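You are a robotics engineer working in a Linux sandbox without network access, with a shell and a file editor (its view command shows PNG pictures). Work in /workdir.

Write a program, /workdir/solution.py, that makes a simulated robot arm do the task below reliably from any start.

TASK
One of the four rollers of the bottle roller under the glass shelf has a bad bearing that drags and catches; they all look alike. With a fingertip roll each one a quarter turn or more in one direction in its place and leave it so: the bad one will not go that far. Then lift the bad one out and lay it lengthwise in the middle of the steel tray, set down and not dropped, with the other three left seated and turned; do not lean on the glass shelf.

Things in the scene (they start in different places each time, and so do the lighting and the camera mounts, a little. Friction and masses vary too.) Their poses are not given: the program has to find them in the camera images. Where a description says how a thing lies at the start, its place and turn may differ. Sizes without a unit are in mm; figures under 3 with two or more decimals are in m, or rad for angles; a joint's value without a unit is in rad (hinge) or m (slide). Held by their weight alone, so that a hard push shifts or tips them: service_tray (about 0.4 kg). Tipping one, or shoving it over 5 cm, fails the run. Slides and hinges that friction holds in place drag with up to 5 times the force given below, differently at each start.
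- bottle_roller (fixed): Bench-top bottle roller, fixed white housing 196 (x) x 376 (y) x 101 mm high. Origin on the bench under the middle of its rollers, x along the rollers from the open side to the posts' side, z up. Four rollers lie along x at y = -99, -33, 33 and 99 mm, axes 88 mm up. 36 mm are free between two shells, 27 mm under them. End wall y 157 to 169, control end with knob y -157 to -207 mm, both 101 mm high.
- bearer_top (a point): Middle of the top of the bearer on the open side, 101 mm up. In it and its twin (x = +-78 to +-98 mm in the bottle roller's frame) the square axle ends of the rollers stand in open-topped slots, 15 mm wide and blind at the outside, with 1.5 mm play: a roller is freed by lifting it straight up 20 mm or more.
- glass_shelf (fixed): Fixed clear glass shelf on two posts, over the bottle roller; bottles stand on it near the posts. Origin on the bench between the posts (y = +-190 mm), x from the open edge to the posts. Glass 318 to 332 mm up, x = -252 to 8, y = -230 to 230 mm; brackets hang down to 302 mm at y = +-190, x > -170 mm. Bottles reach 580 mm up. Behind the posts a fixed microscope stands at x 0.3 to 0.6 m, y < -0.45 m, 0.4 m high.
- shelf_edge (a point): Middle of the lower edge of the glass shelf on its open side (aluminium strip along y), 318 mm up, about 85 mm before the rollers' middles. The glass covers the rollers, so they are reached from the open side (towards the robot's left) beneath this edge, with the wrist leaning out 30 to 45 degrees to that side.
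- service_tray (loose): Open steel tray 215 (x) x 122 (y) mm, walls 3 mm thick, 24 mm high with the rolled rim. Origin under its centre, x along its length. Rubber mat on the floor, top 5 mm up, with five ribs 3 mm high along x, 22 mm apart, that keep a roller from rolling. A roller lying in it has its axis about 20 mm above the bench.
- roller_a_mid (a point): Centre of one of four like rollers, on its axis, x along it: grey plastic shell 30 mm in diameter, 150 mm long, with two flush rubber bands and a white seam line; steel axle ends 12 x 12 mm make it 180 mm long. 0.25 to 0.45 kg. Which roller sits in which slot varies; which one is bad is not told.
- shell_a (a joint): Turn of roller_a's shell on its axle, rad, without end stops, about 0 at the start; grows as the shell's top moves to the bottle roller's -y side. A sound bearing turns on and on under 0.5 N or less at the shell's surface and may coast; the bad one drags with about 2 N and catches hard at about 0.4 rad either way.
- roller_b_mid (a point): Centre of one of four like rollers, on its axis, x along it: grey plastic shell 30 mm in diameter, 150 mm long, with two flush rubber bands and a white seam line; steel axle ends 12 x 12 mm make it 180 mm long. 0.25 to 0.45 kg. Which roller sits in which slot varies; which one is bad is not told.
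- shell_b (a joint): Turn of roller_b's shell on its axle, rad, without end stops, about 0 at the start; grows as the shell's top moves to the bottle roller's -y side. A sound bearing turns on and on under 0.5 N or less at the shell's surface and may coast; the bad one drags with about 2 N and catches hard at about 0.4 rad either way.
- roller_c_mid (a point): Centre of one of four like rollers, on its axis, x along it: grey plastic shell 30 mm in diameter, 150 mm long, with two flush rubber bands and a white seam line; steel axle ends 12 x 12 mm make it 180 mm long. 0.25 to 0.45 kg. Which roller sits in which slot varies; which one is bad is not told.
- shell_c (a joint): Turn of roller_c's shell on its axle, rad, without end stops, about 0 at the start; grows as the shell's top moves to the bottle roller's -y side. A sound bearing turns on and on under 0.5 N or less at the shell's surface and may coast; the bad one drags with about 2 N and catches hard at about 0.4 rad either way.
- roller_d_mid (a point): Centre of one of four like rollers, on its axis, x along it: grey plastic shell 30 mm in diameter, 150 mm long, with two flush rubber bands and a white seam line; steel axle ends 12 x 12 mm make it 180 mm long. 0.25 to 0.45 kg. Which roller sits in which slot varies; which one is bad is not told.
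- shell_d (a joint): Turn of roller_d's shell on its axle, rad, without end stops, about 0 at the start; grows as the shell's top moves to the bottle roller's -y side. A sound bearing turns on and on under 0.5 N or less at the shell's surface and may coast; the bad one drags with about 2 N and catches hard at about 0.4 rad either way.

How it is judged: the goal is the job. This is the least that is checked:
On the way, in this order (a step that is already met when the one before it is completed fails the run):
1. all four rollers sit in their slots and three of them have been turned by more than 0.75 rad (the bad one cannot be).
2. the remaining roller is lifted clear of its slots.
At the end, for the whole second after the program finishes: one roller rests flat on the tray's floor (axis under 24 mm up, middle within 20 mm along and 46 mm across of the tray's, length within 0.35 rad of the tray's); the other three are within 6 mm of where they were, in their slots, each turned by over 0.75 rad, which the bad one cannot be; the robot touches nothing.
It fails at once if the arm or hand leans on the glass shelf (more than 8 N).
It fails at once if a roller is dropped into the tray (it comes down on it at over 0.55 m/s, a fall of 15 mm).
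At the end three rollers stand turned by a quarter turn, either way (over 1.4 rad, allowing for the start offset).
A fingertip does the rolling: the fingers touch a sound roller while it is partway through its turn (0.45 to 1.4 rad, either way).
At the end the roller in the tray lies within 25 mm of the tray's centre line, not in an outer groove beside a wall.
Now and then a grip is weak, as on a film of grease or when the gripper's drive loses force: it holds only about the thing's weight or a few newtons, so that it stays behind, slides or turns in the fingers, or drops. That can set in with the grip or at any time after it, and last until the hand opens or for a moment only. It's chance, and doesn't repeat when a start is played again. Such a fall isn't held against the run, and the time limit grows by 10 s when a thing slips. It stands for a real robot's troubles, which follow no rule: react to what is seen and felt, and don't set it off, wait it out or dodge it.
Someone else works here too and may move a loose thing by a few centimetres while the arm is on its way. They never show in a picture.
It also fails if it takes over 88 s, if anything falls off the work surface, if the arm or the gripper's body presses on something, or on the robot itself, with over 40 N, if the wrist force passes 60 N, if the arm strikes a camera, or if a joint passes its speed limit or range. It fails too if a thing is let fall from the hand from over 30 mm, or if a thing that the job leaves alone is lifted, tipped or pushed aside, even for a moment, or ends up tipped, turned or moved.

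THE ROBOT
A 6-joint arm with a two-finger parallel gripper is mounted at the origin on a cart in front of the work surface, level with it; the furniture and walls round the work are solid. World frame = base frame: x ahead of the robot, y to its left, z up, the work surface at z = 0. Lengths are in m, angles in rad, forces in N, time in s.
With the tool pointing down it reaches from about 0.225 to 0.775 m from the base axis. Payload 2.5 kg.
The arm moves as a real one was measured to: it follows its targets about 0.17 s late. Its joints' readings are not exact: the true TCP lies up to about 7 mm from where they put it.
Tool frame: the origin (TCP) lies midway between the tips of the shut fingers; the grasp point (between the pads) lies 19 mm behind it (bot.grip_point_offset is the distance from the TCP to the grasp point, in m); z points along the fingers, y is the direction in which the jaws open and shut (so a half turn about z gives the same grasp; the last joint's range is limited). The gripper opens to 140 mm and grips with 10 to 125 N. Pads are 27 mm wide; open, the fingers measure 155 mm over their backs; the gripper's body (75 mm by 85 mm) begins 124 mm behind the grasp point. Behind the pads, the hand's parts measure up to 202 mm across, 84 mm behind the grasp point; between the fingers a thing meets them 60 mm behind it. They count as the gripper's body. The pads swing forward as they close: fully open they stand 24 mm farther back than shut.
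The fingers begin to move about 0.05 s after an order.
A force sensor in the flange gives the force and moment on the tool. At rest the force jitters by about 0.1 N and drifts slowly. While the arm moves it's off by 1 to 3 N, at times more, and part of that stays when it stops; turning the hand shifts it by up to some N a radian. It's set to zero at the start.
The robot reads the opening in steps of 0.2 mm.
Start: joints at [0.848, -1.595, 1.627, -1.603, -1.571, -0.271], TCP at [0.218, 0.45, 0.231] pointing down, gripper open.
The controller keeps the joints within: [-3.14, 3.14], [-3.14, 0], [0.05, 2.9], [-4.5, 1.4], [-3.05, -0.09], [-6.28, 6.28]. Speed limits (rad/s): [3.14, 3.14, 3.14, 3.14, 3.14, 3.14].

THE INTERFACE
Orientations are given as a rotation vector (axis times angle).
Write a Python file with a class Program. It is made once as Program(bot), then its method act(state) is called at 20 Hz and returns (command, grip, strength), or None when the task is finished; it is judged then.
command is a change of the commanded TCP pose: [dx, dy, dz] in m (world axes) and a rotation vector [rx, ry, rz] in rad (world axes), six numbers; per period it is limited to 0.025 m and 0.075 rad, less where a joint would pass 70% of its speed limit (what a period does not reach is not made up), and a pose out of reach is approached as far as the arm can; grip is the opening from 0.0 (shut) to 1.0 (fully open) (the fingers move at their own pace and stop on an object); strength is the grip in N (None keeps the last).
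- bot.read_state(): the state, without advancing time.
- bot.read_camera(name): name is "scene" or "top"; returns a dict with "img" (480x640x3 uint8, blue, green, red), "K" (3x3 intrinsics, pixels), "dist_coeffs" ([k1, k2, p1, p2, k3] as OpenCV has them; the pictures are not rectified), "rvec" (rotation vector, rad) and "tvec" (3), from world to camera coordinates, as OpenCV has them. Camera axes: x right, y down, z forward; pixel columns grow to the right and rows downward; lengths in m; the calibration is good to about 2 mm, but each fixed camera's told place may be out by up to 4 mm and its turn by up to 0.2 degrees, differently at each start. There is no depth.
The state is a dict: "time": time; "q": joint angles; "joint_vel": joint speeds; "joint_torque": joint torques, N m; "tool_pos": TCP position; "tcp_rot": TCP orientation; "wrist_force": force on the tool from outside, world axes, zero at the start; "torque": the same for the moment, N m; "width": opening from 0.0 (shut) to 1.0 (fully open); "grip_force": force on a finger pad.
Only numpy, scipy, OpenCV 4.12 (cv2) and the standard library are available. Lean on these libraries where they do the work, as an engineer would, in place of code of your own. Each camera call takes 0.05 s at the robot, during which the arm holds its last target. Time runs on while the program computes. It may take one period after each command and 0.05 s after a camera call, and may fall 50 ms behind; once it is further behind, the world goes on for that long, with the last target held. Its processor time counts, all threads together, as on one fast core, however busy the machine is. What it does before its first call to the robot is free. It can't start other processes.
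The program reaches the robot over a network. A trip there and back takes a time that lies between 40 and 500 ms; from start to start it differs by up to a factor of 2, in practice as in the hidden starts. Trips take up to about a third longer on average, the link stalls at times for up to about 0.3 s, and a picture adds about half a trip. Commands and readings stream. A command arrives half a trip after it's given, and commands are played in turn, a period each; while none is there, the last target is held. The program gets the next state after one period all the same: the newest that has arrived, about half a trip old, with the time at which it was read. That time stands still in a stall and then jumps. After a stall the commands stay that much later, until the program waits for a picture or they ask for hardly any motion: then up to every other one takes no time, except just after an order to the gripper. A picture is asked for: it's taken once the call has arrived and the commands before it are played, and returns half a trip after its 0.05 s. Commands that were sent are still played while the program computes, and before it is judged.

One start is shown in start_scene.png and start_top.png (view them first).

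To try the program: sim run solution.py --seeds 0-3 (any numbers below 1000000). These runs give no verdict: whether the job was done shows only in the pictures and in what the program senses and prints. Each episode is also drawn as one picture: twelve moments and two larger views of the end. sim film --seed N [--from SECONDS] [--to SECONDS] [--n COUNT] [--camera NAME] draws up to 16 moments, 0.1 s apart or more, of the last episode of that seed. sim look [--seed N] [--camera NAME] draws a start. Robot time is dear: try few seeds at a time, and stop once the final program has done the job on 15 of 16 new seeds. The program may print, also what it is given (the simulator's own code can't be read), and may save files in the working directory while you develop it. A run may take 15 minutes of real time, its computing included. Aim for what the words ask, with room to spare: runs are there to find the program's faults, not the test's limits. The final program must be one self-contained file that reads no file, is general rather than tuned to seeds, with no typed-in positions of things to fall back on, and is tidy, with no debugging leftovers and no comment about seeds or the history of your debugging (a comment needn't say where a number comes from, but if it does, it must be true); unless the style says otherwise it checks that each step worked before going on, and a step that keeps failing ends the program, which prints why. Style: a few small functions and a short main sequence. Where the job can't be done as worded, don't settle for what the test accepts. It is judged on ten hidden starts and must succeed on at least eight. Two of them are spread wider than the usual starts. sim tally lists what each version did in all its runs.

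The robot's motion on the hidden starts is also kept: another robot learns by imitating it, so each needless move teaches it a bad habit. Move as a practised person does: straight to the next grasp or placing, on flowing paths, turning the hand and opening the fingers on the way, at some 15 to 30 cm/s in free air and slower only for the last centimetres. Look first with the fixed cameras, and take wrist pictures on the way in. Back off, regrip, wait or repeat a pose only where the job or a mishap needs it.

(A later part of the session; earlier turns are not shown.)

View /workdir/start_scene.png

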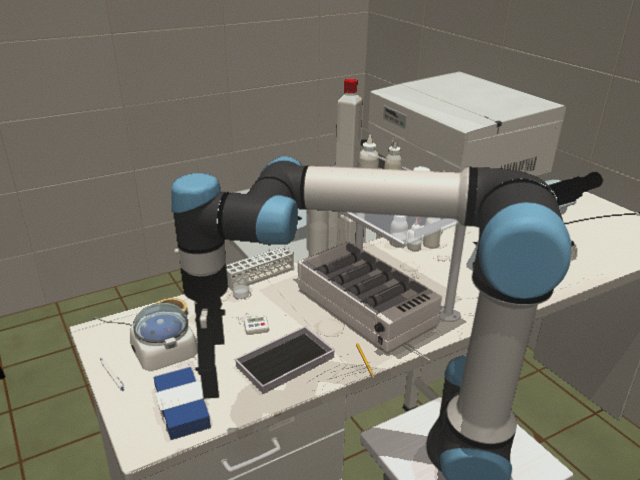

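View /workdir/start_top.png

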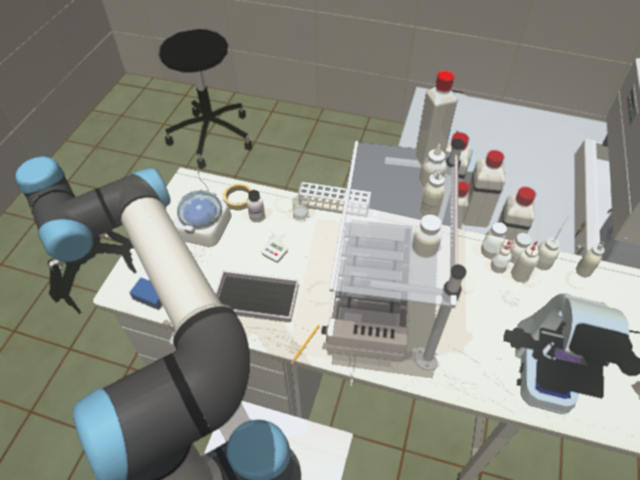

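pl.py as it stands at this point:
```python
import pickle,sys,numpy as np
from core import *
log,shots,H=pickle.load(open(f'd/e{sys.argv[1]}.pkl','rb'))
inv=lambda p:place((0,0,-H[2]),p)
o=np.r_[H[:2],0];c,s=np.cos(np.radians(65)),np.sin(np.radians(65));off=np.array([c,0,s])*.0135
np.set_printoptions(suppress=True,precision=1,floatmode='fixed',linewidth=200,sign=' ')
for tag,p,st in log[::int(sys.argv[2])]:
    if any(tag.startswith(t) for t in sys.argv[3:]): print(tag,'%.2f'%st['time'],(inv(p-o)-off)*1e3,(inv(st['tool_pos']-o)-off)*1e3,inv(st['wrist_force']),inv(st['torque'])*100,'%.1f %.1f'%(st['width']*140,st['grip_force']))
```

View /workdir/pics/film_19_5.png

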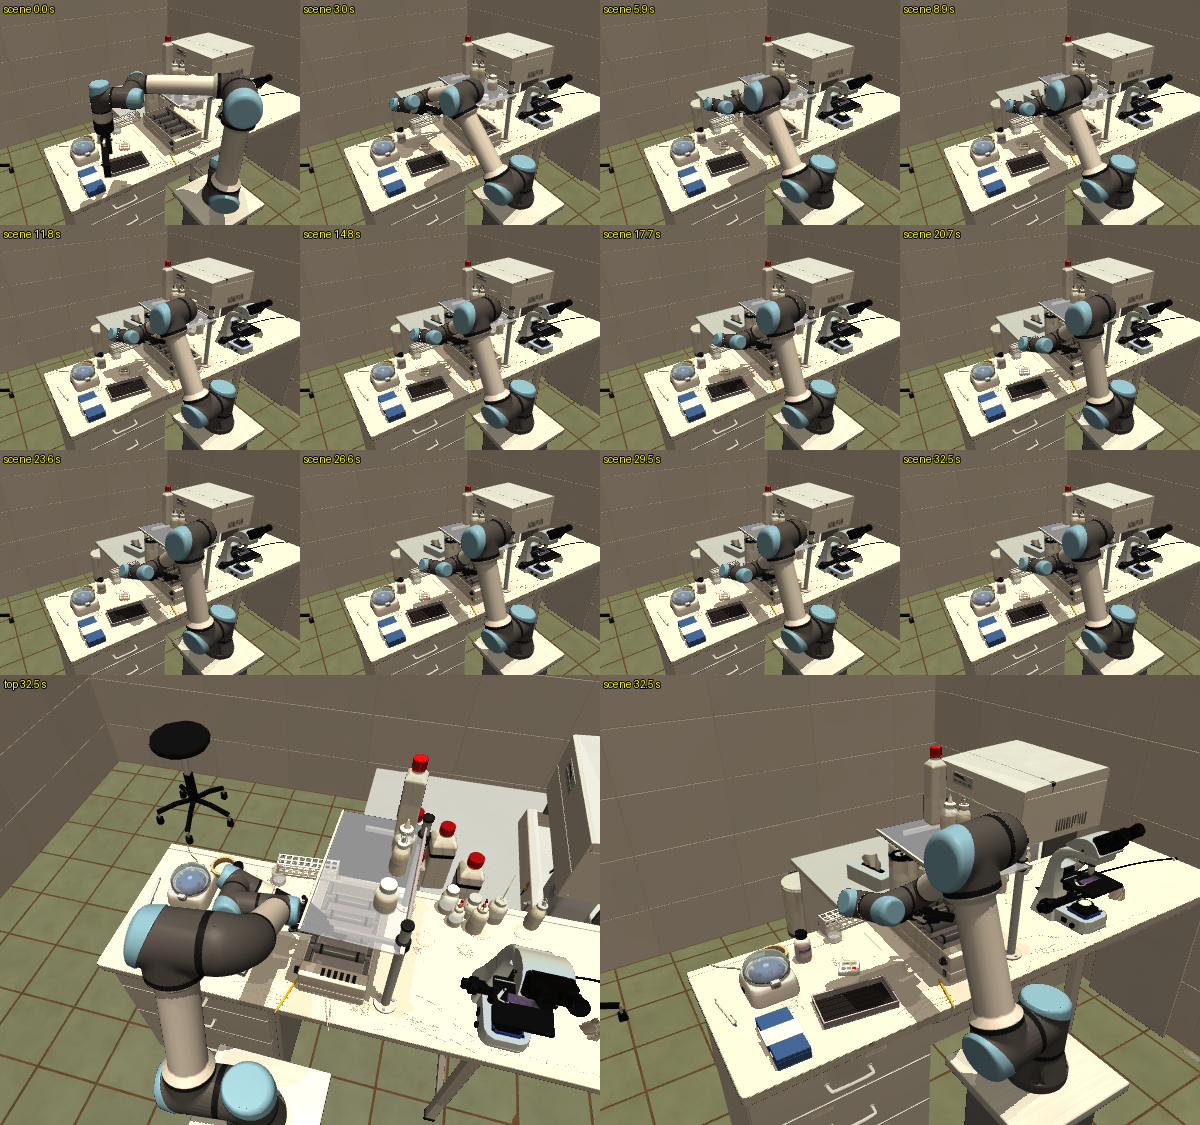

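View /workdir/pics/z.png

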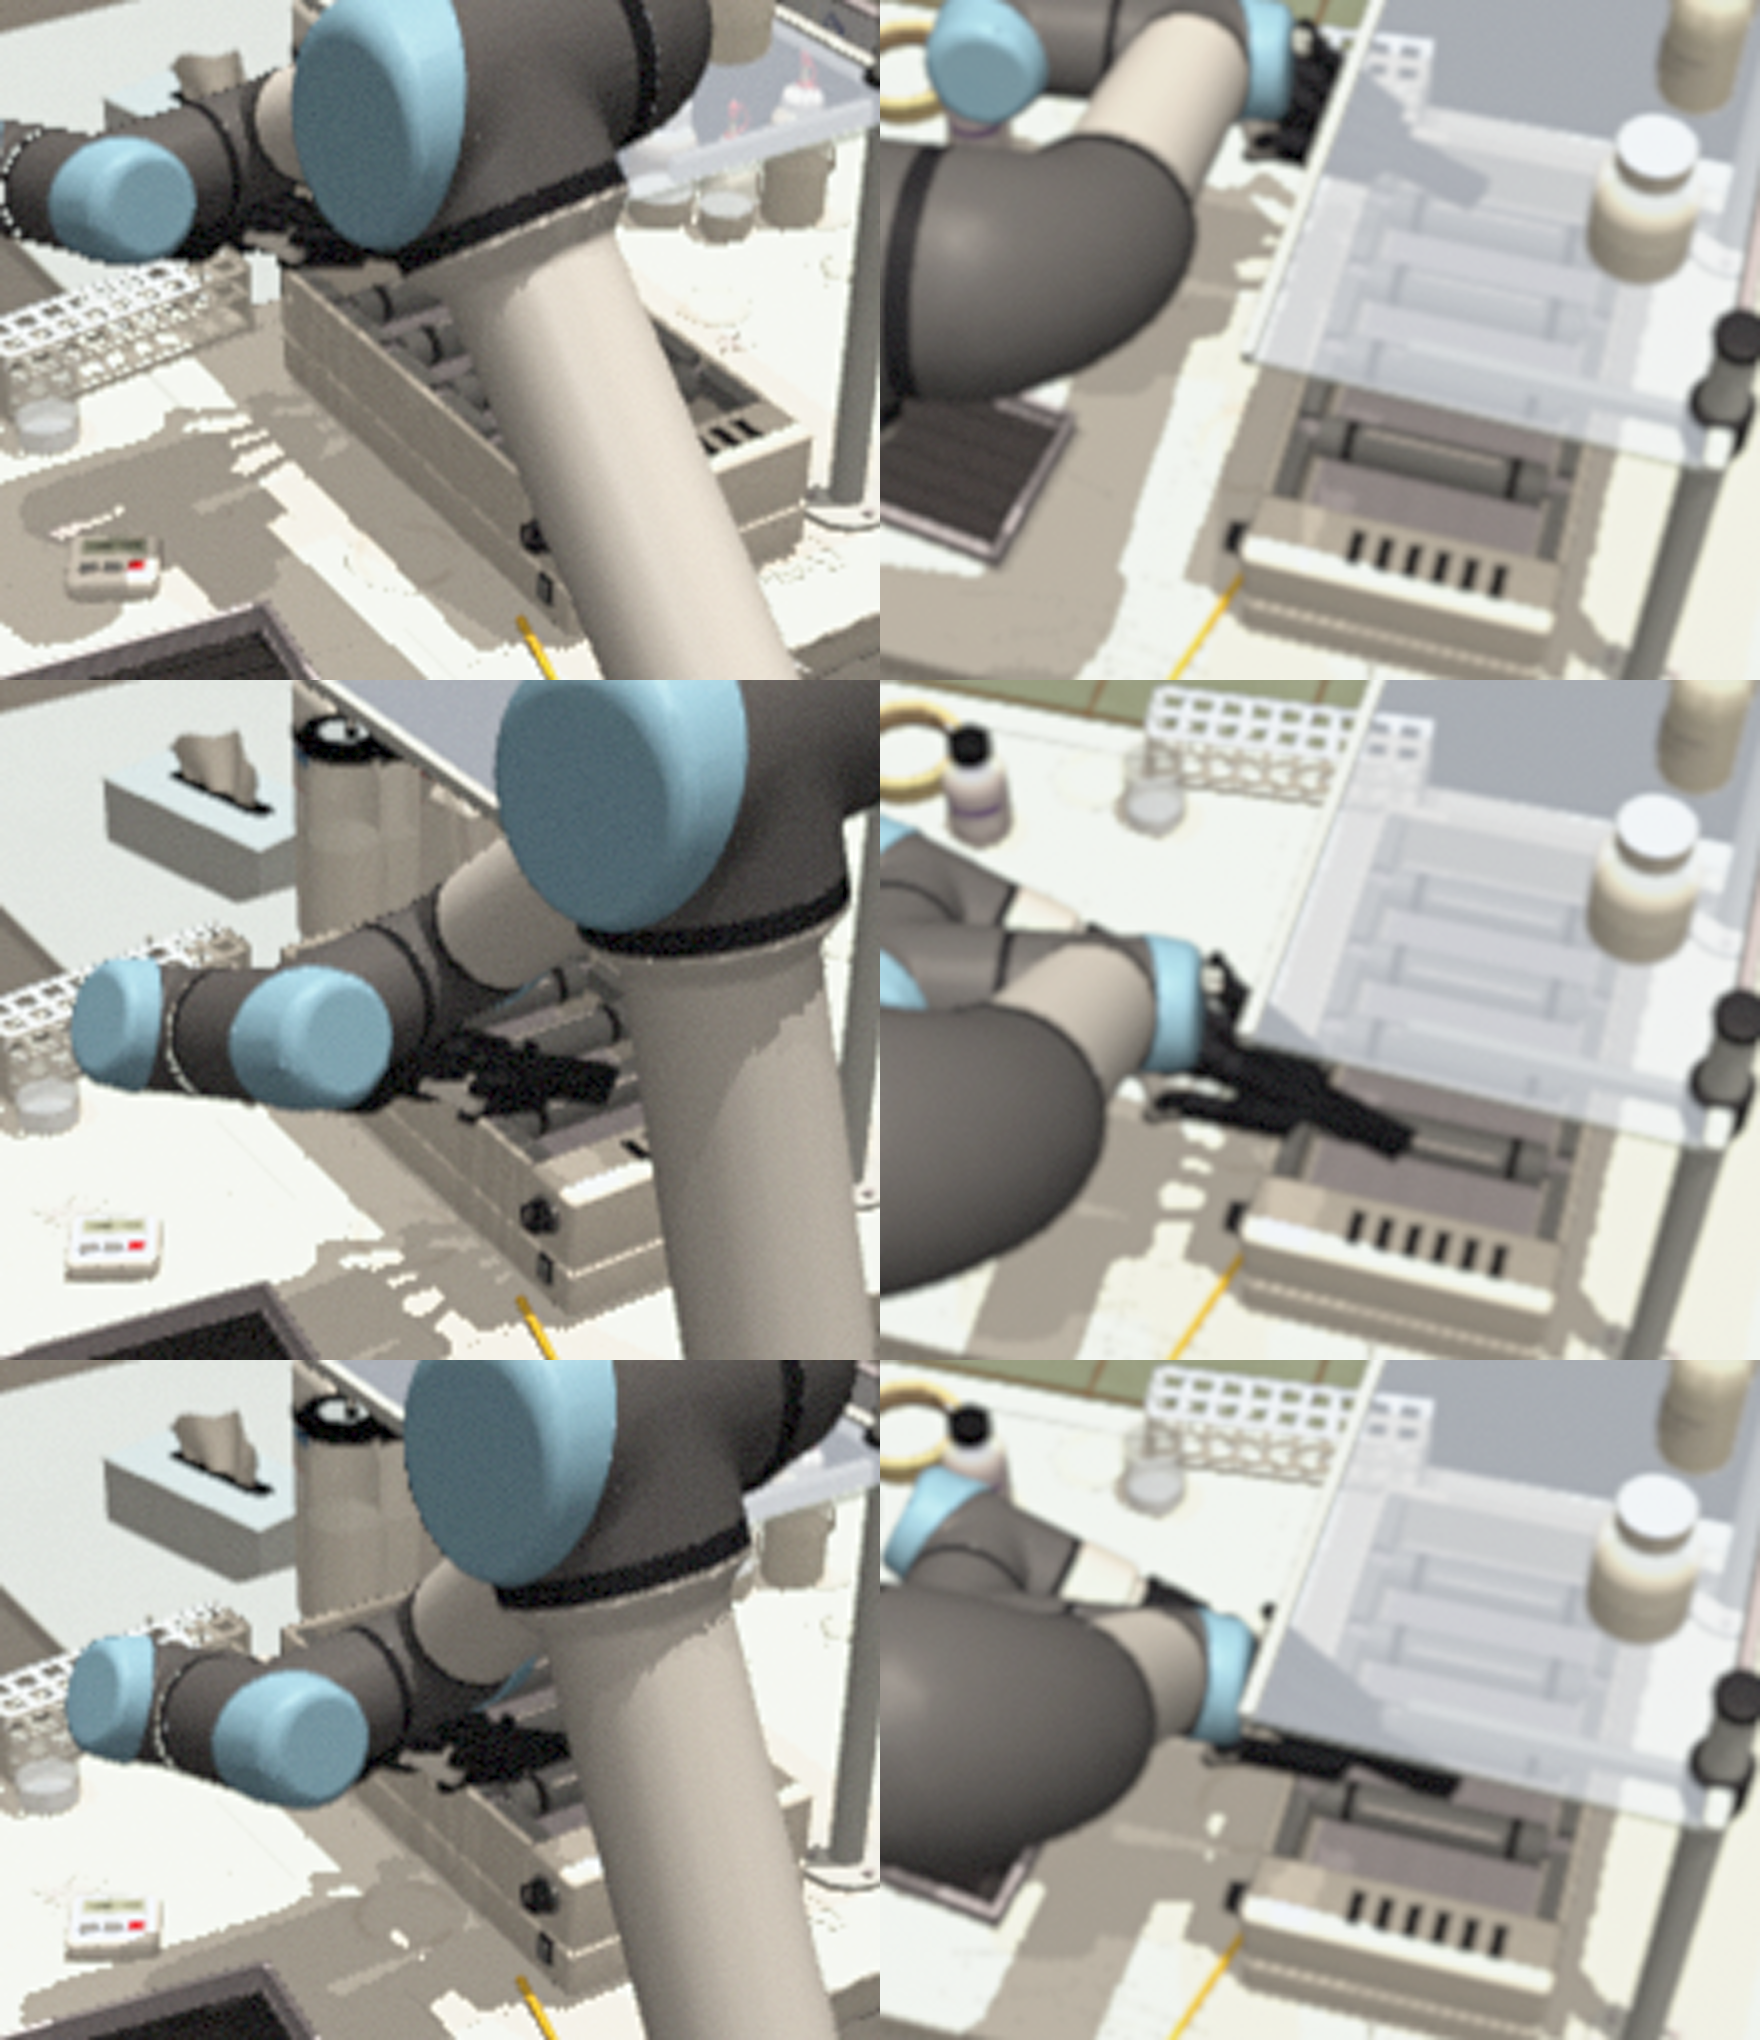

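```bash
cd /workdir; cat > e2.py <<'E'
class Program(Base):
    def loc(s,p): return place((0,0,-s.H[2]),p-s.off-[s.H[0],s.H[1],0])
    def main(s):
        s.start();s.grip=.012/.14;s.N=80
        yield from s.move(s.P(-.15,.112,.14),s.R0,2.)
        yield from s.move(s.P(-.02,.112,.113),None,1.)
        s.tag='down'
        while s.st['grip_force']<.4: yield s.step(s.p-[0,0,.0006])
        s.tag='roll';rec=[];y=.112;v=0
        while y>-.135:
            l=s.loc(s.st['tool_pos']);rec.append([l[1],l[2]+s.st['grip_force']/5500,s.st['grip_force'],place((0,0,-s.H[2]),s.st['wrist_force'])[1]])
            r=np.array(rec);m=(r[:,2]>.3)&(r[:,0]<l[1]+.06)
            if m.any(): top=r[m,1].max()
            v=min(v+.005,.05);y-=v*DT
            yield s.step(s.P(-.02,y,top-.0025))
        s.tag='up'
        yield from s.move(s.p+[0,0,.015],None,.5)
        r=np.array(rec);k=np.abs(r[:,:1]-SLOT_Y).argmin(1);f0=np.median(r[r[:,2]<.05,3])
        dr=[((r[k==i,3]-f0)*r[k==i,2]).sum()/(2*r[k==i,2]**2).sum() for i in range(4)]
        cy=[np.average(r[k==i,0],weights=r[k==i,2])-SLOT_Y[i] for i in range(4)]
        tp=[r[(k==i)&(r[:,2]>.3),1].max() for i in range(4)]
        b=int(np.argmax(dr));dy=np.mean([cy[i] for i in range(3) if i!=b]);print(np.round(dr,2),np.round(cy,4),np.round(tp,4))
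        y=SLOT_Y[b]+dy;top=tp[b];s.grip=.052/.14
        yield from s.move(s.P(0,y,top+.01),None,1)
        s.tag='gdown'
        yield from s.move(s.P(0,y,top-.026),None,1)
        V=s.shot();sc,T=tray(V[0]);print(sc,T)
        s.tag='grip';s.grip=0;s.N=80
        yield from s.wait(1)
        s.tag='lift'
        yield from s.move(s.p+[0,0,.04],None,.8)
        s.tag='carry'
        yield from s.move(s.P(-.2,y,top+.02),None,1.2)
        V=s.shot();print(tray(V[0],T,(.05,.05)))
        R=hand(T[2],s.L);Q=lambda z: place(T,[0,.0,z])+R.apply([-.0135,0,0])
        yield from s.move(Q(.06),R,1.3); yield from s.wait(.2)
        V=s.shot();print(tray(V[0],T,(.05,.05)))
        yield from s.move(Q(.025+top-.103),R,.6); yield from s.wait(.2)
        s.tag='set';f0=s.st['wrist_force'][2]
        while s.st['wrist_force'][2]-f0<4 and s.p[2]>0: yield s.step(s.p-[0,0,.0006])
        yield s.step(np.r_[s.p[:2],s.st['tool_pos'][2]]);s.shot()
        s.tag='open';s.grip=.05/.14
        yield from s.wait(.6)
        yield from s.move(s.p+[0,0,.08],None,.8); yield from s.wait(.2);s.shot()
E
cat core.py base.py e2.py > x.py; sim run x.py --seeds 5; python3 pl.py 32840 1 roll | cut -c1-140;python3 pl.py 32840 3 gdown grip lift carry set open
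```

```text
seed 5: ran (23.27 s, 0.12 s of it while the program computed)
  peaks (forces smoothed over 0.04 s; joint_speed as a share of its limit): {'wrist_N': 19.76, 'joint_speed': 0.31}
  printed:
    [0.08 1.15 0.07 0.06] [0.0038 0.0027 0.0036 0.0063] [0.1067 0.1073 0.1077 0.1084]
    0.56960785 [ 0.44125     0.26525    -1.70204633]
    (np.float32(0.57783836), array([ 0.44125   ,  0.26475   , -1.70829633]))
    (np.float32(0.39112976), array([ 0.4145    ,  0.26825   , -1.72079633]))
    32840
seed 5 drawn, picture: /workdir/pics/film_20_5.png
1 run
roll 4.12 [-20.0 111.7 105.9] [-19.9 112.1 107.9] [-3.4 -0.8 -0.1] [  6.1  96.8 -19.8] 12.0 1.9
roll 4.16 [-20.0 111.3 105.9] [-19.9 112.2 107.8] [-3.9 -0.8  1.5] [  5.2  47.5 -15.4] 12.0 2.9
roll 4.22 [-20.0 110.5 105.9] [-19.9 112.4 107.5] [-4.3 -0.4  4.6] [  5.8 -23.6 -10.6] 12.0 4.2
roll 4.26 [-20.0 109.5 105.9] [-19.9 112.5 107.3] [-5.5 -0.2  6.3] [  7.9 -73.1  -2.4] 12.0 5.1
roll 4.32 [-20.0 108.3 105.9] [-19.9 112.6 107.2] [-5.1 -0.2  6.4] [ 11.5 -87.6   3.3] 12.0 5.4
roll 4.36 [-20.0 106.7 105.9] [-19.9 112.5 107.3] [-4.9  0.5  6.3] [ 22.4 -67.3  22.8] 12.0 5.0
roll 4.42 [-20.0 105.0 105.9] [-20.0 112.1 107.4] [-5.1  0.7  6.0] [ 19.0 -55.4  18.2] 12.0 4.8
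roll 4.47 [-20.0 103.0 105.9] [-20.0 111.6 107.4] [-5.7  0.2  5.8] [ 17.3 -50.8  12.3] 12.0 4.8
roll 4.52 [-20.0 100.8 105.9] [-20.0 110.8 107.4] [-5.5  0.2  5.8] [ 13.1 -47.0   4.6] 12.0 4.8
roll 4.56 [-20.0  98.3 105.9] [-20.0 110.0 107.4] [-5.4 -0.1  5.2] [  8.4 -40.8  -4.5] 12.0 4.7
roll 4.62 [-20.0  95.8 105.9] [-20.0 108.5 107.3] [-5.4 -0.3  4.7] [  0.7 -21.6 -19.4] 12.0 4.3
roll 4.67 [-20.0  93.2 105.9] [-20.0 107.0 107.2] [-5.3 -0.9  3.2] [ -5.4  11.8 -34.9] 12.0 3.7
roll 4.72 [-20.0  90.8 105.9] [-20.0 105.1 106.9] [-4.2 -1.2  1.0] [ -6.3  72.7 -41.3] 12.0 2.5
roll 4.77 [-20.0  88.2 105.9] [-20.0 103.0 106.6] [-3.3 -1.3 -2.1] [  5.3 144.2 -22.5] 12.0 1.2
roll 4.82 [-20.0  85.7 105.9] [-20.0 100.9 106.5] [-3.3  1.2 -1.6] [  44.3  107.8   42.8] 12.0 1.9
roll 4.87 [-20.0  83.2 105.9] [-19.9  98.7 106.6] [-2.9  1.5 -0.4] [ 55.9  81.7  63.3] 12.0 2.3
roll 4.91 [-20.0  80.7 105.9] [-19.9  96.8 106.8] [-3.7  1.8  2.9] [ 58.4 -18.6  67.7] 12.0 4.0
roll 4.97 [-20.0  78.2 105.9] [-19.8  94.1 107.3] [-4.5  0.7  4.7] [ 41.8 -47.3  31.6] 12.0 4.4
roll 5.01 [-20.0  75.7 105.9] [-19.9  92.1 107.4] [-4.2  0.1  5.3] [ 29.6 -56.7   7.9] 12.0 4.6
roll 5.06 [-20.0  73.2 105.9] [-19.9  89.6 107.4] [-4.4 -0.5  4.3] [ 16.4 -30.8 -16.1] 12.0 4.0
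roll 5.11 [-20.0  70.7 105.9] [-19.9  86.9 107.1] [-3.6 -0.9  1.6] [  7.7  35.5 -31.9] 12.0 2.7
roll 5.16 [-20.0  68.2 105.9] [-19.9  84.3 106.7] [-2.5 -0.2 -1.5] [  8.2 129.4 -24.5] 12.0 1.1
roll 5.22 [-20.0  65.7 105.9] [-20.0  81.2 106.2] [-2.3 -0.2 -3.5] [ 14.0 192.2  -9.4] 12.0 0.1
roll 5.26 [-20.0  63.3 105.9] [-20.0  79.0 106.0] [-2.5  0.0 -4.3] [ 13.2 202.2 -11.6] 12.0 0.0
roll 5.32 [-20.0  60.8 105.9] [-20.0  76.1 105.9] [-2.6 -0.3 -4.3] [ 14.0 202.4 -10.9] 12.0 0.0
roll 5.36 [-20.0  58.2 105.9] [-20.0  74.0 105.9] [-3.1 -0.3 -4.3] [ 13.2 202.8 -10.9] 12.0 0.0
roll 5.41 [-20.0  55.8 105.9] [-20.0  71.5 105.9] [-3.0  0.0 -4.3] [ 14.1 202.3 -13.3] 12.0 0.0
roll 5.46 [-20.0  53.2 105.9] [-20.0  69.0 105.9] [-3.0 -0.3 -4.7] [ 14.3 203.7 -10.1] 12.0 0.0
roll 5.52 [-20.0  50.7 105.9] [-20.0  66.1 105.9] [-2.6 -0.4 -4.5] [ 13.2 202.3 -11.3] 12.0 0.0
roll 5.56 [-20.0  48.2 105.9] [-20.0  64.0 105.9] [-2.5  0.2 -4.2] [ 13.9 202.2 -11.0] 12.0 0.0
roll 5.61 [-20.0  45.7 105.9] [-20.0  61.5 105.9] [-2.6 -0.5 -4.9] [ 14.1 203.1 -11.0] 12.0 0.0
roll 5.67 [-20.0  43.2 105.9] [-20.0  58.6 105.9] [-2.4 -0.6 -4.5] [ 13.9 202.9 -12.5] 12.0 0.0
roll 5.72 [-20.0  40.7 105.9] [-20.0  56.1 105.9] [-2.9 -0.5 -3.9] [ 14.5 200.8  -9.5] 12.0 0.0
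roll 5.76 [-20.0  38.2 105.9] [-20.0  54.0 105.9] [-2.6 -0.3 -3.6] [ 16.7 179.2  -3.2] 12.0 0.4
roll 5.81 [-20.0  35.7 105.9] [-20.0  51.6 106.1] [-2.9  1.1  0.6] [ 35.1  76.4  39.8] 12.0 2.5
roll 5.87 [-20.0  33.2 105.8] [-19.9  49.0 106.7] [-4.0  0.9  2.6] [ 27.4  27.8  28.2] 12.0 3.3
roll 5.92 [-20.0  30.7 105.7] [-19.9  46.6 106.9] [-4.6  0.3  3.8] [18.2 -0.9 12.0] 12.0 3.9
roll 5.97 [-20.0  28.2 105.7] [-19.9  44.1 107.0] [-4.5 -0.5  3.5] [ 8.2  2.8 -7.5] 12.0 3.7
roll 6.02 [-20.0  25.7 105.7] [-20.0  41.5 106.9] [-4.4 -1.1  1.6] [ -1.1  43.0 -31.8] 12.0 3.0
roll 6.06 [-20.0  23.2 105.7] [-20.0  39.3 106.7] [-3.2 -0.8 -0.9] [ -1.8 109.2 -31.8] 12.0 1.8
roll 6.12 [-20.0  20.7 105.7] [-20.0  36.2 106.2] [-3.0 -0.5 -3.1] [ 14.7 149.3  -9.5] 12.0 0.9
roll 6.17 [-20.0  18.2 105.7] [-20.0  33.8 106.3] [-3.3  1.2  0.1] [ 41.4  82.2  36.7] 12.0 2.3
roll 6.22 [-20.0  15.7 105.7] [-19.9  31.5 106.6] [-4.1  1.1  3.2] [ 44.2   6.5  40.5] 12.0 3.6
roll 6.26 [-20.0  13.2 105.6] [-19.9  29.6 106.9] [-4.6  0.7  3.8] [ 35.7 -18.7  18.5] 12.0 4.1
roll 6.31 [-20.0  10.7 105.2] [-19.9  27.1 107.0] [-4.8 -0.4  4.1] [ 20.1 -26.8  -7.2] 12.0 4.2
roll 6.36 [-20.0   8.2 105.2] [-19.9  24.5 106.9] [-4.3 -1.0  3.1] [  8.9   7.6 -28.6] 12.0 3.4
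roll 6.41 [-20.0   5.7 105.2] [-19.9  21.9 106.6] [-3.0 -1.3 -0.1] [  2.8  84.9 -40.3] 12.0 2.0
roll 6.46 [-20.0   3.2 105.2] [-20.0  19.2 106.2] [-3.0 -0.1 -4.2] [ 12.1 189.0 -17.5] 12.0 0.3
roll 6.52 [-20.0   0.7 105.2] [-20.0  16.1 105.7] [-2.6 -0.2 -4.4] [ 13.7 202.1 -12.1] 12.0 0.0
roll 6.57 [-20.0  -1.8 105.2] [-20.0  13.6 105.5] [-2.6 -0.4 -4.3] [ 14.1 202.6 -13.7] 12.0 0.0
roll 6.61 [-20.0  -4.3 105.2] [-20.0  11.5 105.4] [-2.5 -0.5 -4.9] [ 14.6 205.2 -12.0] 12.0 0.0
roll 6.67 [-20.0  -6.8 105.2] [-20.0   8.6 105.3] [-2.7  0.2 -4.0] [ 14.3 201.3  -9.3] 12.0 0.0
roll 6.72 [-20.0  -9.3 105.2] [-20.0   6.1 105.3] [-2.1 -0.7 -3.9] [ 13.6 202.0 -10.3] 12.0 0.0
roll 6.76 [-20.0 -11.8 105.2] [-20.0   4.0 105.3] [-2.0 -0.6 -4.4] [ 13.8 200.4 -10.0] 12.0 0.0
roll 6.82 [-20.0 -14.3 105.2] [-20.0   1.1 105.3] [-2.7 -0.6 -4.1] [ 12.4 201.1 -10.8] 12.0 0.0
roll 6.86 [-20.0 -16.8 105.2] [-20.0  -1.0 105.3] [-3.0 -0.6 -4.6] [ 14.1 202.9 -12.7] 12.0 0.0
roll 6.91 [-20.0 -19.3 105.2] [-20.0  -3.5 105.3] [-2.7 -0.2 -4.6] [ 14.7 202.7 -12.7] 12.0 0.0
roll 6.97 [-20.0 -21.8 105.2] [-20.0  -6.4 105.3] [-2.8 -0.6 -4.5] [ 14.5 202.7 -11.8] 12.0 0.0
roll 7.01 [-20.0 -24.3 105.2] [-20.0  -8.5 105.3] [-2.8 -0.6 -4.3] [ 13.1 203.7 -15.4] 12.0 0.0
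roll 7.07 [-20.0 -26.8 105.2] [-20.0 -11.4 105.3] [-2.6  0.4 -4.0] [  30.3  191.4   20.2] 12.0 0.4
roll 7.12 [-20.0 -29.3 105.2] [-20.0 -13.8 105.4] [-2.3 -0.3 -4.0] [  21.5  194.9    2.5] 12.0 0.2
roll 7.16 [-20.0 -31.8 105.2] [-19.9 -15.8 105.5] [-2.5  4.8 -1.1] [ 101.9  113.9  165.7] 12.0 2.2
roll 7.21 [-20.0 -34.3 105.2] [-19.9 -17.9 106.1] [-2.6  6.1  0.6] [ 119.1   58.7  205.8] 12.0 2.7
roll 7.27 [-20.0 -36.8 105.2] [-19.9 -20.6 106.4] [-1.7  7.7  1.8] [ 128.9   13.0  227.0] 12.0 3.3
roll 7.31 [-20.0 -39.3 105.2] [-19.8 -22.6 106.6] [-2.1  6.7  2.2] [125.8  -2.0 214.5] 12.0 3.3
roll 7.37 [-20.0 -41.8 105.2] [-19.8 -25.6 106.5] [-2.2  5.2  1.6] [  86.2   26.0  141.5] 12.0 2.6
roll 7.42 [-20.0 -44.3 105.2] [-19.9 -28.3 106.2] [-2.5  0.9 -1.0] [  41.1  105.5   46.6] 12.0 1.4
roll 7.46 [-20.0 -46.8 105.2] [-20.0 -30.7 105.7] [-2.2  0.2 -3.8] [  20.3  186.7    3.8] 12.0 0.3
roll 7.52 [-20.0 -49.3 105.2] [-20.0 -33.6 105.7] [-3.1  5.3 -2.1] [ 105.7  130.9  163.7] 12.0 2.1
roll 7.56 [-20.0 -51.8 105.0] [-19.9 -35.4 106.0] [-2.9  8.3  0.8] [ 152.1   57.7  247.4] 12.0 3.2
roll 7.61 [-20.0 -54.3 105.0] [-19.9 -37.6 106.5] [-2.9  8.2  2.2] [ 152.3   10.8  247.9] 12.0 3.4
roll 7.67 [-20.0 -56.8 104.7] [-19.9 -40.4 106.6] [-3.2  6.9  2.8] [141.5  -6.0 226.5] 12.0 3.5
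roll 7.71 [-20.0 -59.3 104.8] [-19.9 -42.6 106.6] [-2.2  5.3  2.2] [ 111.6   12.6  169.5] 12.0 3.0
roll 7.77 [-20.0 -61.8 104.8] [-19.9 -45.8 106.2] [-2.9  2.7 -0.3] [ 57.6  90.9  71.0] 12.0 1.6
roll 7.81 [-20.0 -64.3 104.8] [-20.0 -48.1 105.8] [-3.0 -0.2 -3.7] [ 19.4 189.7  -4.1] 12.0 0.2
roll 7.87 [-20.0 -66.8 104.8] [-20.0 -51.4 105.2] [-2.4 -0.4 -4.4] [ 13.3 204.6 -13.5] 12.0 0.0
roll 7.92 [-20.0 -69.3 104.8] [-20.0 -53.9 105.0] [-2.5 -0.0 -4.4] [ 13.4 202.3 -13.9] 12.0 0.0
roll 7.96 [-20.0 -71.8 104.8] [-20.0 -56.0 104.9] [-2.8 -0.7 -4.5] [ 13.0 203.7 -13.3] 12.0 0.0
roll 8.01 [-20.0 -74.3 104.8] [-20.0 -58.5 104.8] [-3.0 -0.1 -4.0] [ 14.5 203.0 -10.8] 12.0 0.0
roll 8.06 [-20.0 -76.8 104.8] [-20.0 -61.0 104.8] [-3.2 -0.2 -4.0] [ 13.2 203.6 -11.7] 12.0 0.0
roll 8.12 [-20.0 -79.3 104.8] [-20.0 -63.9 104.8] [-2.0 -0.4 -4.4] [ 14.3 201.4 -14.9] 12.0 0.0
roll 8.16 [-20.0 -81.8 104.8] [-20.0 -66.0 104.8] [-2.7 -0.4 -4.2] [ 13.9 202.3 -12.6] 12.0 0.0
roll 8.21 [-20.0 -84.3 104.8] [-20.0 -68.5 104.8] [-2.5 -0.6 -3.9] [ 13.4 203.2 -12.7] 12.0 0.0
roll 8.27 [-20.0 -86.8 104.8] [-20.0 -71.4 104.8] [-2.8 -0.4 -4.5] [ 13.5 203.2 -13.0] 12.0 0.0
roll 8.31 [-20.0 -89.3 104.8] [-20.0 -73.5 104.8] [-2.7 -0.3 -4.2] [ 14.0 201.9 -12.1] 12.0 0.0
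roll 8.37 [-20.0 -91.8 104.8] [-20.0 -76.4 104.8] [-2.6  0.3 -4.1] [  21.0  198.1    3.9] 12.0 0.2
roll 8.41 [-20.0 -94.3 104.8] [-20.0 -78.5 104.8] [-3.1 -0.1 -4.7] [ 13.6 200.5  -9.4] 12.0 0.1
roll 8.46 [-20.0 -96.8 104.8] [-19.9 -80.8 105.1] [-3.6  1.4  0.4] [ 34.7  57.4  37.1] 12.0 2.7
roll 8.51 [-20.0 -99.3 104.8] [-19.9 -83.0 105.5] [-4.3  1.2  3.1] [ 30.5   1.1  36.4] 12.0 3.8
roll 8.56 [ -20.0 -101.8  104.8] [-19.9 -85.4 105.7] [-5.9  1.2  4.6] [ 21.3 -39.7  19.5] 12.0 4.6
roll 8.61 [ -20.0 -104.3  104.8] [-19.9 -87.9 105.8] [-5.4  0.0  5.1] [  6.6 -36.1  -7.9] 12.0 4.5
roll 8.66 [ -20.0 -106.8  104.8] [-19.9 -90.5 105.7] [-4.8 -1.4  3.0] [ -4.4   8.6 -35.0] 12.0 3.7
roll 8.72 [ -20.0 -109.3  104.8] [-20.0 -93.7 105.3] [-2.9 -0.5 -1.4] [ -0.1 129.1 -35.4] 12.0 1.4
roll 8.76 [ -20.0 -111.8  104.8] [-20.0 -95.9 105.1] [-2.5  0.2 -2.1] [ 18.6 141.1  -2.6] 12.0 1.0
roll 8.81 [ -20.0 -114.3  104.8] [-19.9 -98.3 105.2] [-3.5  1.3  0.4] [ 40.5  75.2  37.7] 12.0 2.4
roll 8.86 [ -20.0 -116.8  104.8] [ -19.9 -100.5  105.5] [-3.9  1.2  3.2] [47.5 -8.9 44.5] 12.0 3.9
roll 8.91 [ -20.0 -119.3  104.6] [ -19.9 -102.9  105.7] [-4.5  0.4  4.8] [ 35.1 -47.4  19.4] 12.0 4.6
roll 8.96 [ -20.0 -121.8  104.1] [ -19.9 -105.3  105.8] [-5.0 -0.7  5.6] [ 20.0 -51.3  -9.4] 12.0 4.7
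roll 9.02 [ -20.0 -124.3  104.2] [ -19.9 -108.4  105.7] [-4.1 -1.8  2.8] [  4.6   9.6 -40.9] 12.0 3.3
roll 9.06 [ -20.0 -126.8  104.2] [ -19.9 -110.7  105.5] [-3.1 -1.4 -0.3] [  2.1  92.4 -39.4] 12.0 1.8
roll 9.11 [ -20.0 -129.3  104.2] [ -20.0 -113.4  105.1] [-3.3 -0.7 -3.6] [ 12.0 190.2 -15.4] 12.0 0.2
roll 9.16 [ -20.0 -131.8  104.2] [ -20.0 -116.0  104.8] [-3.0 -0.7 -3.7] [ 13.5 199.9 -11.3] 12.0 0.0
roll 9.21 [ -20.0 -134.3  104.2] [ -20.0 -118.5  104.5] [-2.7 -0.5 -4.1] [ 13.0 203.3 -10.6] 12.0 0.0
roll 9.26 [ -20.0 -136.8  104.2] [ -20.0 -121.0  104.4] [-2.4 -0.5 -4.0] [ 12.9 201.2 -12.8] 12.0 0.0
gdown 10.86 [ -0.0 -29.3 116.3] [ -2.7 -43.3 117.6] [-2.9 -0.3 -4.6] [ 16.2 201.3  -9.4] 52.0 0.0
gdown 11.02 [ -0.0 -29.3 111.6] [ -0.6 -32.4 117.3] [-2.5 -0.9 -4.1] [ 15.6 201.0  -8.6] 52.0 0.0
gdown 11.17 [ -0.0 -29.3 104.6] [ -0.1 -29.8 115.8] [-2.9 -0.7 -3.9] [ 13.6 198.9 -13.7] 52.0 0.0
gdown 11.31 [ -0.0 -29.3  96.6] [ -0.0 -29.3 111.7] [-2.9 -0.7 -4.0] [ 14.3 199.5 -11.6] 52.0 0.0
gdown 11.46 [ -0.0 -29.3  89.0] [ -0.0 -29.2 105.1] [-2.5 -1.0 -3.8] [ 12.9 199.3 -13.6] 52.0 0.0
gdown 11.62 [ -0.0 -29.3  83.4] [  0.0 -29.2  96.9] [-2.9 -0.4 -3.4] [ 12.1 199.5 -13.8] 52.0 0.0
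gdown 11.77 [ -0.0 -29.3  81.3] [  0.0 -29.2  89.6] [-2.8 -1.3 -4.1] [ 12.8 201.4 -14.9] 52.0 0.0
grip 12.37 [ -0.0 -29.3  81.3] [  0.0 -29.3  81.3] [-2.4 -0.5 -3.9] [ 13.4 200.8 -13.1] 49.6 0.0
grip 12.53 [ -0.0 -29.3  81.3] [  0.0 -29.2  81.4] [-2.7 -0.4 -3.1] [ 12.1 169.5  -9.4] 26.2 79.0
grip 12.67 [ -0.0 -29.3  81.3] [  0.0 -29.2  81.4] [-2.6 -0.9 -2.9] [ 12.8 171.3  -9.0] 26.2 79.0
grip 12.82 [ -0.0 -29.3  81.3] [  0.0 -29.2  81.4] [-3.2 -0.4 -2.9] [ 13.0 169.2  -8.6] 26.2 79.0
grip 12.97 [ -0.0 -29.3  81.3] [  0.0 -29.2  81.4] [-2.9 -0.6 -2.9] [ 13.1 170.6  -8.8] 26.2 79.0
grip 13.12 [ -0.0 -29.3  81.3] [  0.0 -29.2  81.4] [-2.8 -0.7 -3.0] [ 13.1 171.2  -8.8] 26.2 79.0
lift 13.28 [ -0.0 -29.3  81.7] [  0.0 -29.2  81.4] [-2.8 -0.3 -2.9] [ 12.5 171.3  -8.2] 26.2 79.0
lift 13.42 [ -0.0 -29.3  87.5] [  0.0 -29.2  81.5] [-2.3 -0.1 -4.7] [  22.1  213.3    6.3] 26.2 79.0
lift 13.57 [ -0.0 -29.3  97.5] [ -0.1 -29.5  83.8] [-2.5 -1.0 -8.2] [ 15.1 315.8 -14.7] 26.2 79.1
lift 13.72 [ -0.0 -29.3 108.6] [ -0.1 -29.5  91.4] [-2.8 -0.5 -8.2] [ 15.3 313.7 -13.3] 26.2 79.1
lift 13.87 [ -0.0 -29.3 117.6] [ -0.1 -29.4 101.1] [-2.4 -0.8 -7.7] [ 15.1 310.0 -13.0] 26.2 79.1
lift 14.02 [ -0.0 -29.3 121.3] [ -0.1 -29.4 111.2] [-2.6 -0.4 -7.6] [ 16.5 305.9 -12.7] 26.2 79.1
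carry 14.17 [ -9.3 -29.3 121.5] [ -0.1 -29.4 118.1] [-2.7 -0.9 -7.4] [ 16.4 301.9 -13.8] 26.2 79.1
carry 14.32 [-33.7 -29.3 122.3] [ -3.6 -29.5 120.4] [-1.2 -0.7 -7.6] [ 16.1 300.4 -13.6] 26.2 79.1
carry 14.47 [-67.9 -29.3 123.3] [-19.1 -29.3 121.1] [-1.1 -0.4 -7.9] [ 14.0 299.3 -12.6] 26.2 79.1
carry 14.62 [-106.5  -29.3  124.5] [-48.5 -28.9 121.8] [-1.9 -0.2 -7.4] [ 14.5 303.0 -13.5] 26.2 79.1
carry 14.78 [-144.2  -29.3  125.6] [-84.2 -28.6 122.8] [-2.1 -0.7 -7.9] [ 15.0 307.8 -14.1] 26.2 79.1
carry 14.93 [-175.8  -29.3  126.5] [-122.0  -28.5  124.1] [-2.0 -0.3 -7.7] [ 14.3 310.6 -12.8] 26.2 79.1
carry 15.07 [-195.7  -29.3  127.1] [-155.1  -28.6  125.2] [-3.4 -0.8 -7.9] [ 16.2 314.0 -13.1] 26.2 79.1
carry 15.63 [-200.8  -29.7  127.0] [-199.9  -29.4  126.9] [-2.5 -0.7 -8.1] [ 15.1 308.8 -13.5] 26.2 79.0
carry 15.78 [-211.1  -35.6  123.0] [-200.3  -29.6  126.8] [-1.9 -0.4 -7.6] [ 17.4 302.6  -9.4] 26.2 79.0
carry 15.94 [-231.0  -47.0  115.3] [-206.0  -32.9  124.6] [-1.5 -0.5 -7.6] [ 19.2 298.1  -7.3] 26.2 79.0
carry 16.08 [-257.3  -62.0  105.1] [-219.1  -40.2  119.4] [-1.7  0.3 -6.9] [ 21.1 297.9  -7.1] 26.2 79.0
carry 16.24 [-286.8  -78.8   93.6] [-242.4  -53.2  110.4] [-1.6  0.2 -8.1] [ 27.2 304.5  -5.6] 26.2 79.0
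carry 16.38 [-316.3  -95.7   82.2] [-268.2  -67.8  100.4] [-2.5 -0.1 -7.0] [ 30.1 305.1  -9.8] 26.2 79.0
carry 16.54 [-342.6 -110.7   72.0] [-299.1  -85.3   88.5] [-2.8  0.1 -8.0] [ 36.0 308.3 -10.9] 26.2 79.0
carry 16.69 [-362.6 -122.1   64.3] [-327.0 -101.3   77.7] [-3.0 -0.4 -7.8] [ 41.9 312.3 -14.8] 26.2 79.0
carry 16.84 [-372.9 -128.0   60.3] [-350.5 -114.9   68.6] [-3.4 -0.5 -7.8] [ 45.2 313.3 -18.0] 26.2 79.0
carry 16.98 [-373.6 -128.4   60.0] [-365.7 -123.7   62.8] [-3.3  0.4 -7.5] [ 47.9 315.1 -19.6] 26.2 79.0
carry 17.49 [-373.6 -128.4   59.3] [-373.6 -128.5   59.7] [-2.7 -0.1 -7.8] [ 53.6 305.5 -11.0] 26.2 79.0
carry 17.63 [-373.6 -128.4   50.8] [-373.7 -128.5   59.5] [-2.6 -0.1 -7.4] [ 53.3 299.7 -11.9] 26.2 79.0
carry 17.79 [-373.6 -128.4   38.5] [-373.7 -128.4   54.7] [-3.1 -0.3 -7.3] [ 51.6 295.6 -11.1] 26.2 79.0
carry 17.94 [-373.6 -128.4   30.0] [-373.7 -128.5   44.4] [-2.5 -0.1 -7.8] [ 52.2 302.8 -11.6] 26.2 79.0
carry 18.08 [-373.6 -128.4   29.3] [-373.7 -128.5   34.7] [-2.8  0.4 -7.9] [ 53.7 313.3 -11.3] 26.2 79.0
set 18.23 [-373.6 -128.4   28.7] [-373.6 -128.5   30.0] [-2.6 -0.7 -7.7] [ 53.0 307.7 -12.5] 26.2 79.0
set 18.39 [-373.6 -128.4   26.9] [-373.7 -128.5   28.9] [-2.8 -0.3 -7.3] [ 51.7 301.2 -12.8] 26.2 79.0
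set 18.54 [-373.6 -128.4   25.1] [-373.7 -128.5   27.5] [-2.7  0.1 -7.6] [ 52.1 303.5 -11.7] 26.2 79.0
set 18.69 [-373.6 -128.4   23.3] [-373.7 -128.5   25.7] [-3.0 -0.1 -7.5] [ 52.4 303.4 -13.4] 26.2 79.0
set 18.84 [-373.6 -128.4   21.5] [-373.7 -128.5   24.0] [-2.7 -0.0 -7.5] [ 52.3 304.5 -12.0] 26.2 79.0
set 18.98 [-373.6 -128.4   19.7] [-373.7 -128.5   22.3] [-2.8  0.1 -7.2] [ 51.9 302.9 -11.5] 26.2 79.0
set 19.14 [-373.6 -128.4   17.9] [-373.7 -128.5   20.4] [-2.8 -0.2 -7.4] [ 51.7 303.0 -12.6] 26.2 79.0
set 19.29 [-373.6 -128.4   16.1] [-373.7 -128.5   18.6] [-2.6 -0.1 -7.6] [ 51.7 303.3 -14.0] 26.2 79.0
set 19.43 [-373.6 -128.4   14.3] [-373.7 -128.5   17.0] [-2.7  0.0 -7.2] [ 52.7 304.2  -9.5] 26.2 79.0
set 19.59 [-373.6 -128.4   12.5] [-373.7 -128.5   15.1] [-2.7  0.2 -4.8] [ 43.1 243.7 -11.7] 26.2 79.4
open 20.09 [-373.6 -128.4   14.8] [-373.6 -128.5   14.9] [-2.0 -0.9 -1.8] [ 15.8 151.1 -36.4] 26.2 79.3
open 20.24 [-373.6 -128.4   14.8] [-373.6 -128.4   14.8] [-2.7 -0.3 -4.1] [ 37.2 197.0 -10.2] 42.2 0.0
open 20.39 [-373.6 -128.4   14.8] [-373.6 -128.4   14.8] [-2.6  0.1 -3.7] [ 35.9 198.1 -10.1] 49.9 0.0
open 20.54 [-373.6 -128.4   14.8] [-373.6 -128.4   14.8] [-2.5  0.2 -3.6] [ 36.6 196.5 -10.7] 49.9 0.0
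open 20.68 [-373.6 -128.4   18.2] [-373.6 -128.4   14.8] [-2.8  0.1 -3.9] [ 36.6 196.4 -11.7] 49.9 0.0
open 20.84 [-373.6 -128.4   33.3] [-373.6 -128.5   16.0] [-2.8  0.3 -4.8] [ 39.6 204.3 -11.9] 49.9 0.0
open 20.98 [-373.6 -128.4   54.8] [-373.6 -128.5   24.3] [-2.7  0.4 -4.7] [ 39.4 206.4 -13.6] 49.9 0.0
open 21.13 [-373.6 -128.4   76.2] [-373.6 -128.4   41.5] [-2.2  0.5 -4.3] [ 40.3 202.8 -10.9] 49.9 0.0
open 21.28 [-373.6 -128.4   91.3] [-373.7 -128.3   62.5] [-2.8  0.4 -4.0] [ 40.3 198.4 -11.1] 49.9 0.0
open 21.44 [-373.6 -128.4   94.8] [-373.7 -128.3   82.1] [-2.4  0.4 -4.3] [ 38.9 193.4 -10.8] 49.9 0.0
open 21.59 [-373.6 -128.4   94.8] [-373.7 -128.3   92.0] [-2.5 -0.1 -4.1] [ 38.3 193.5 -12.0] 49.9 0.0
```

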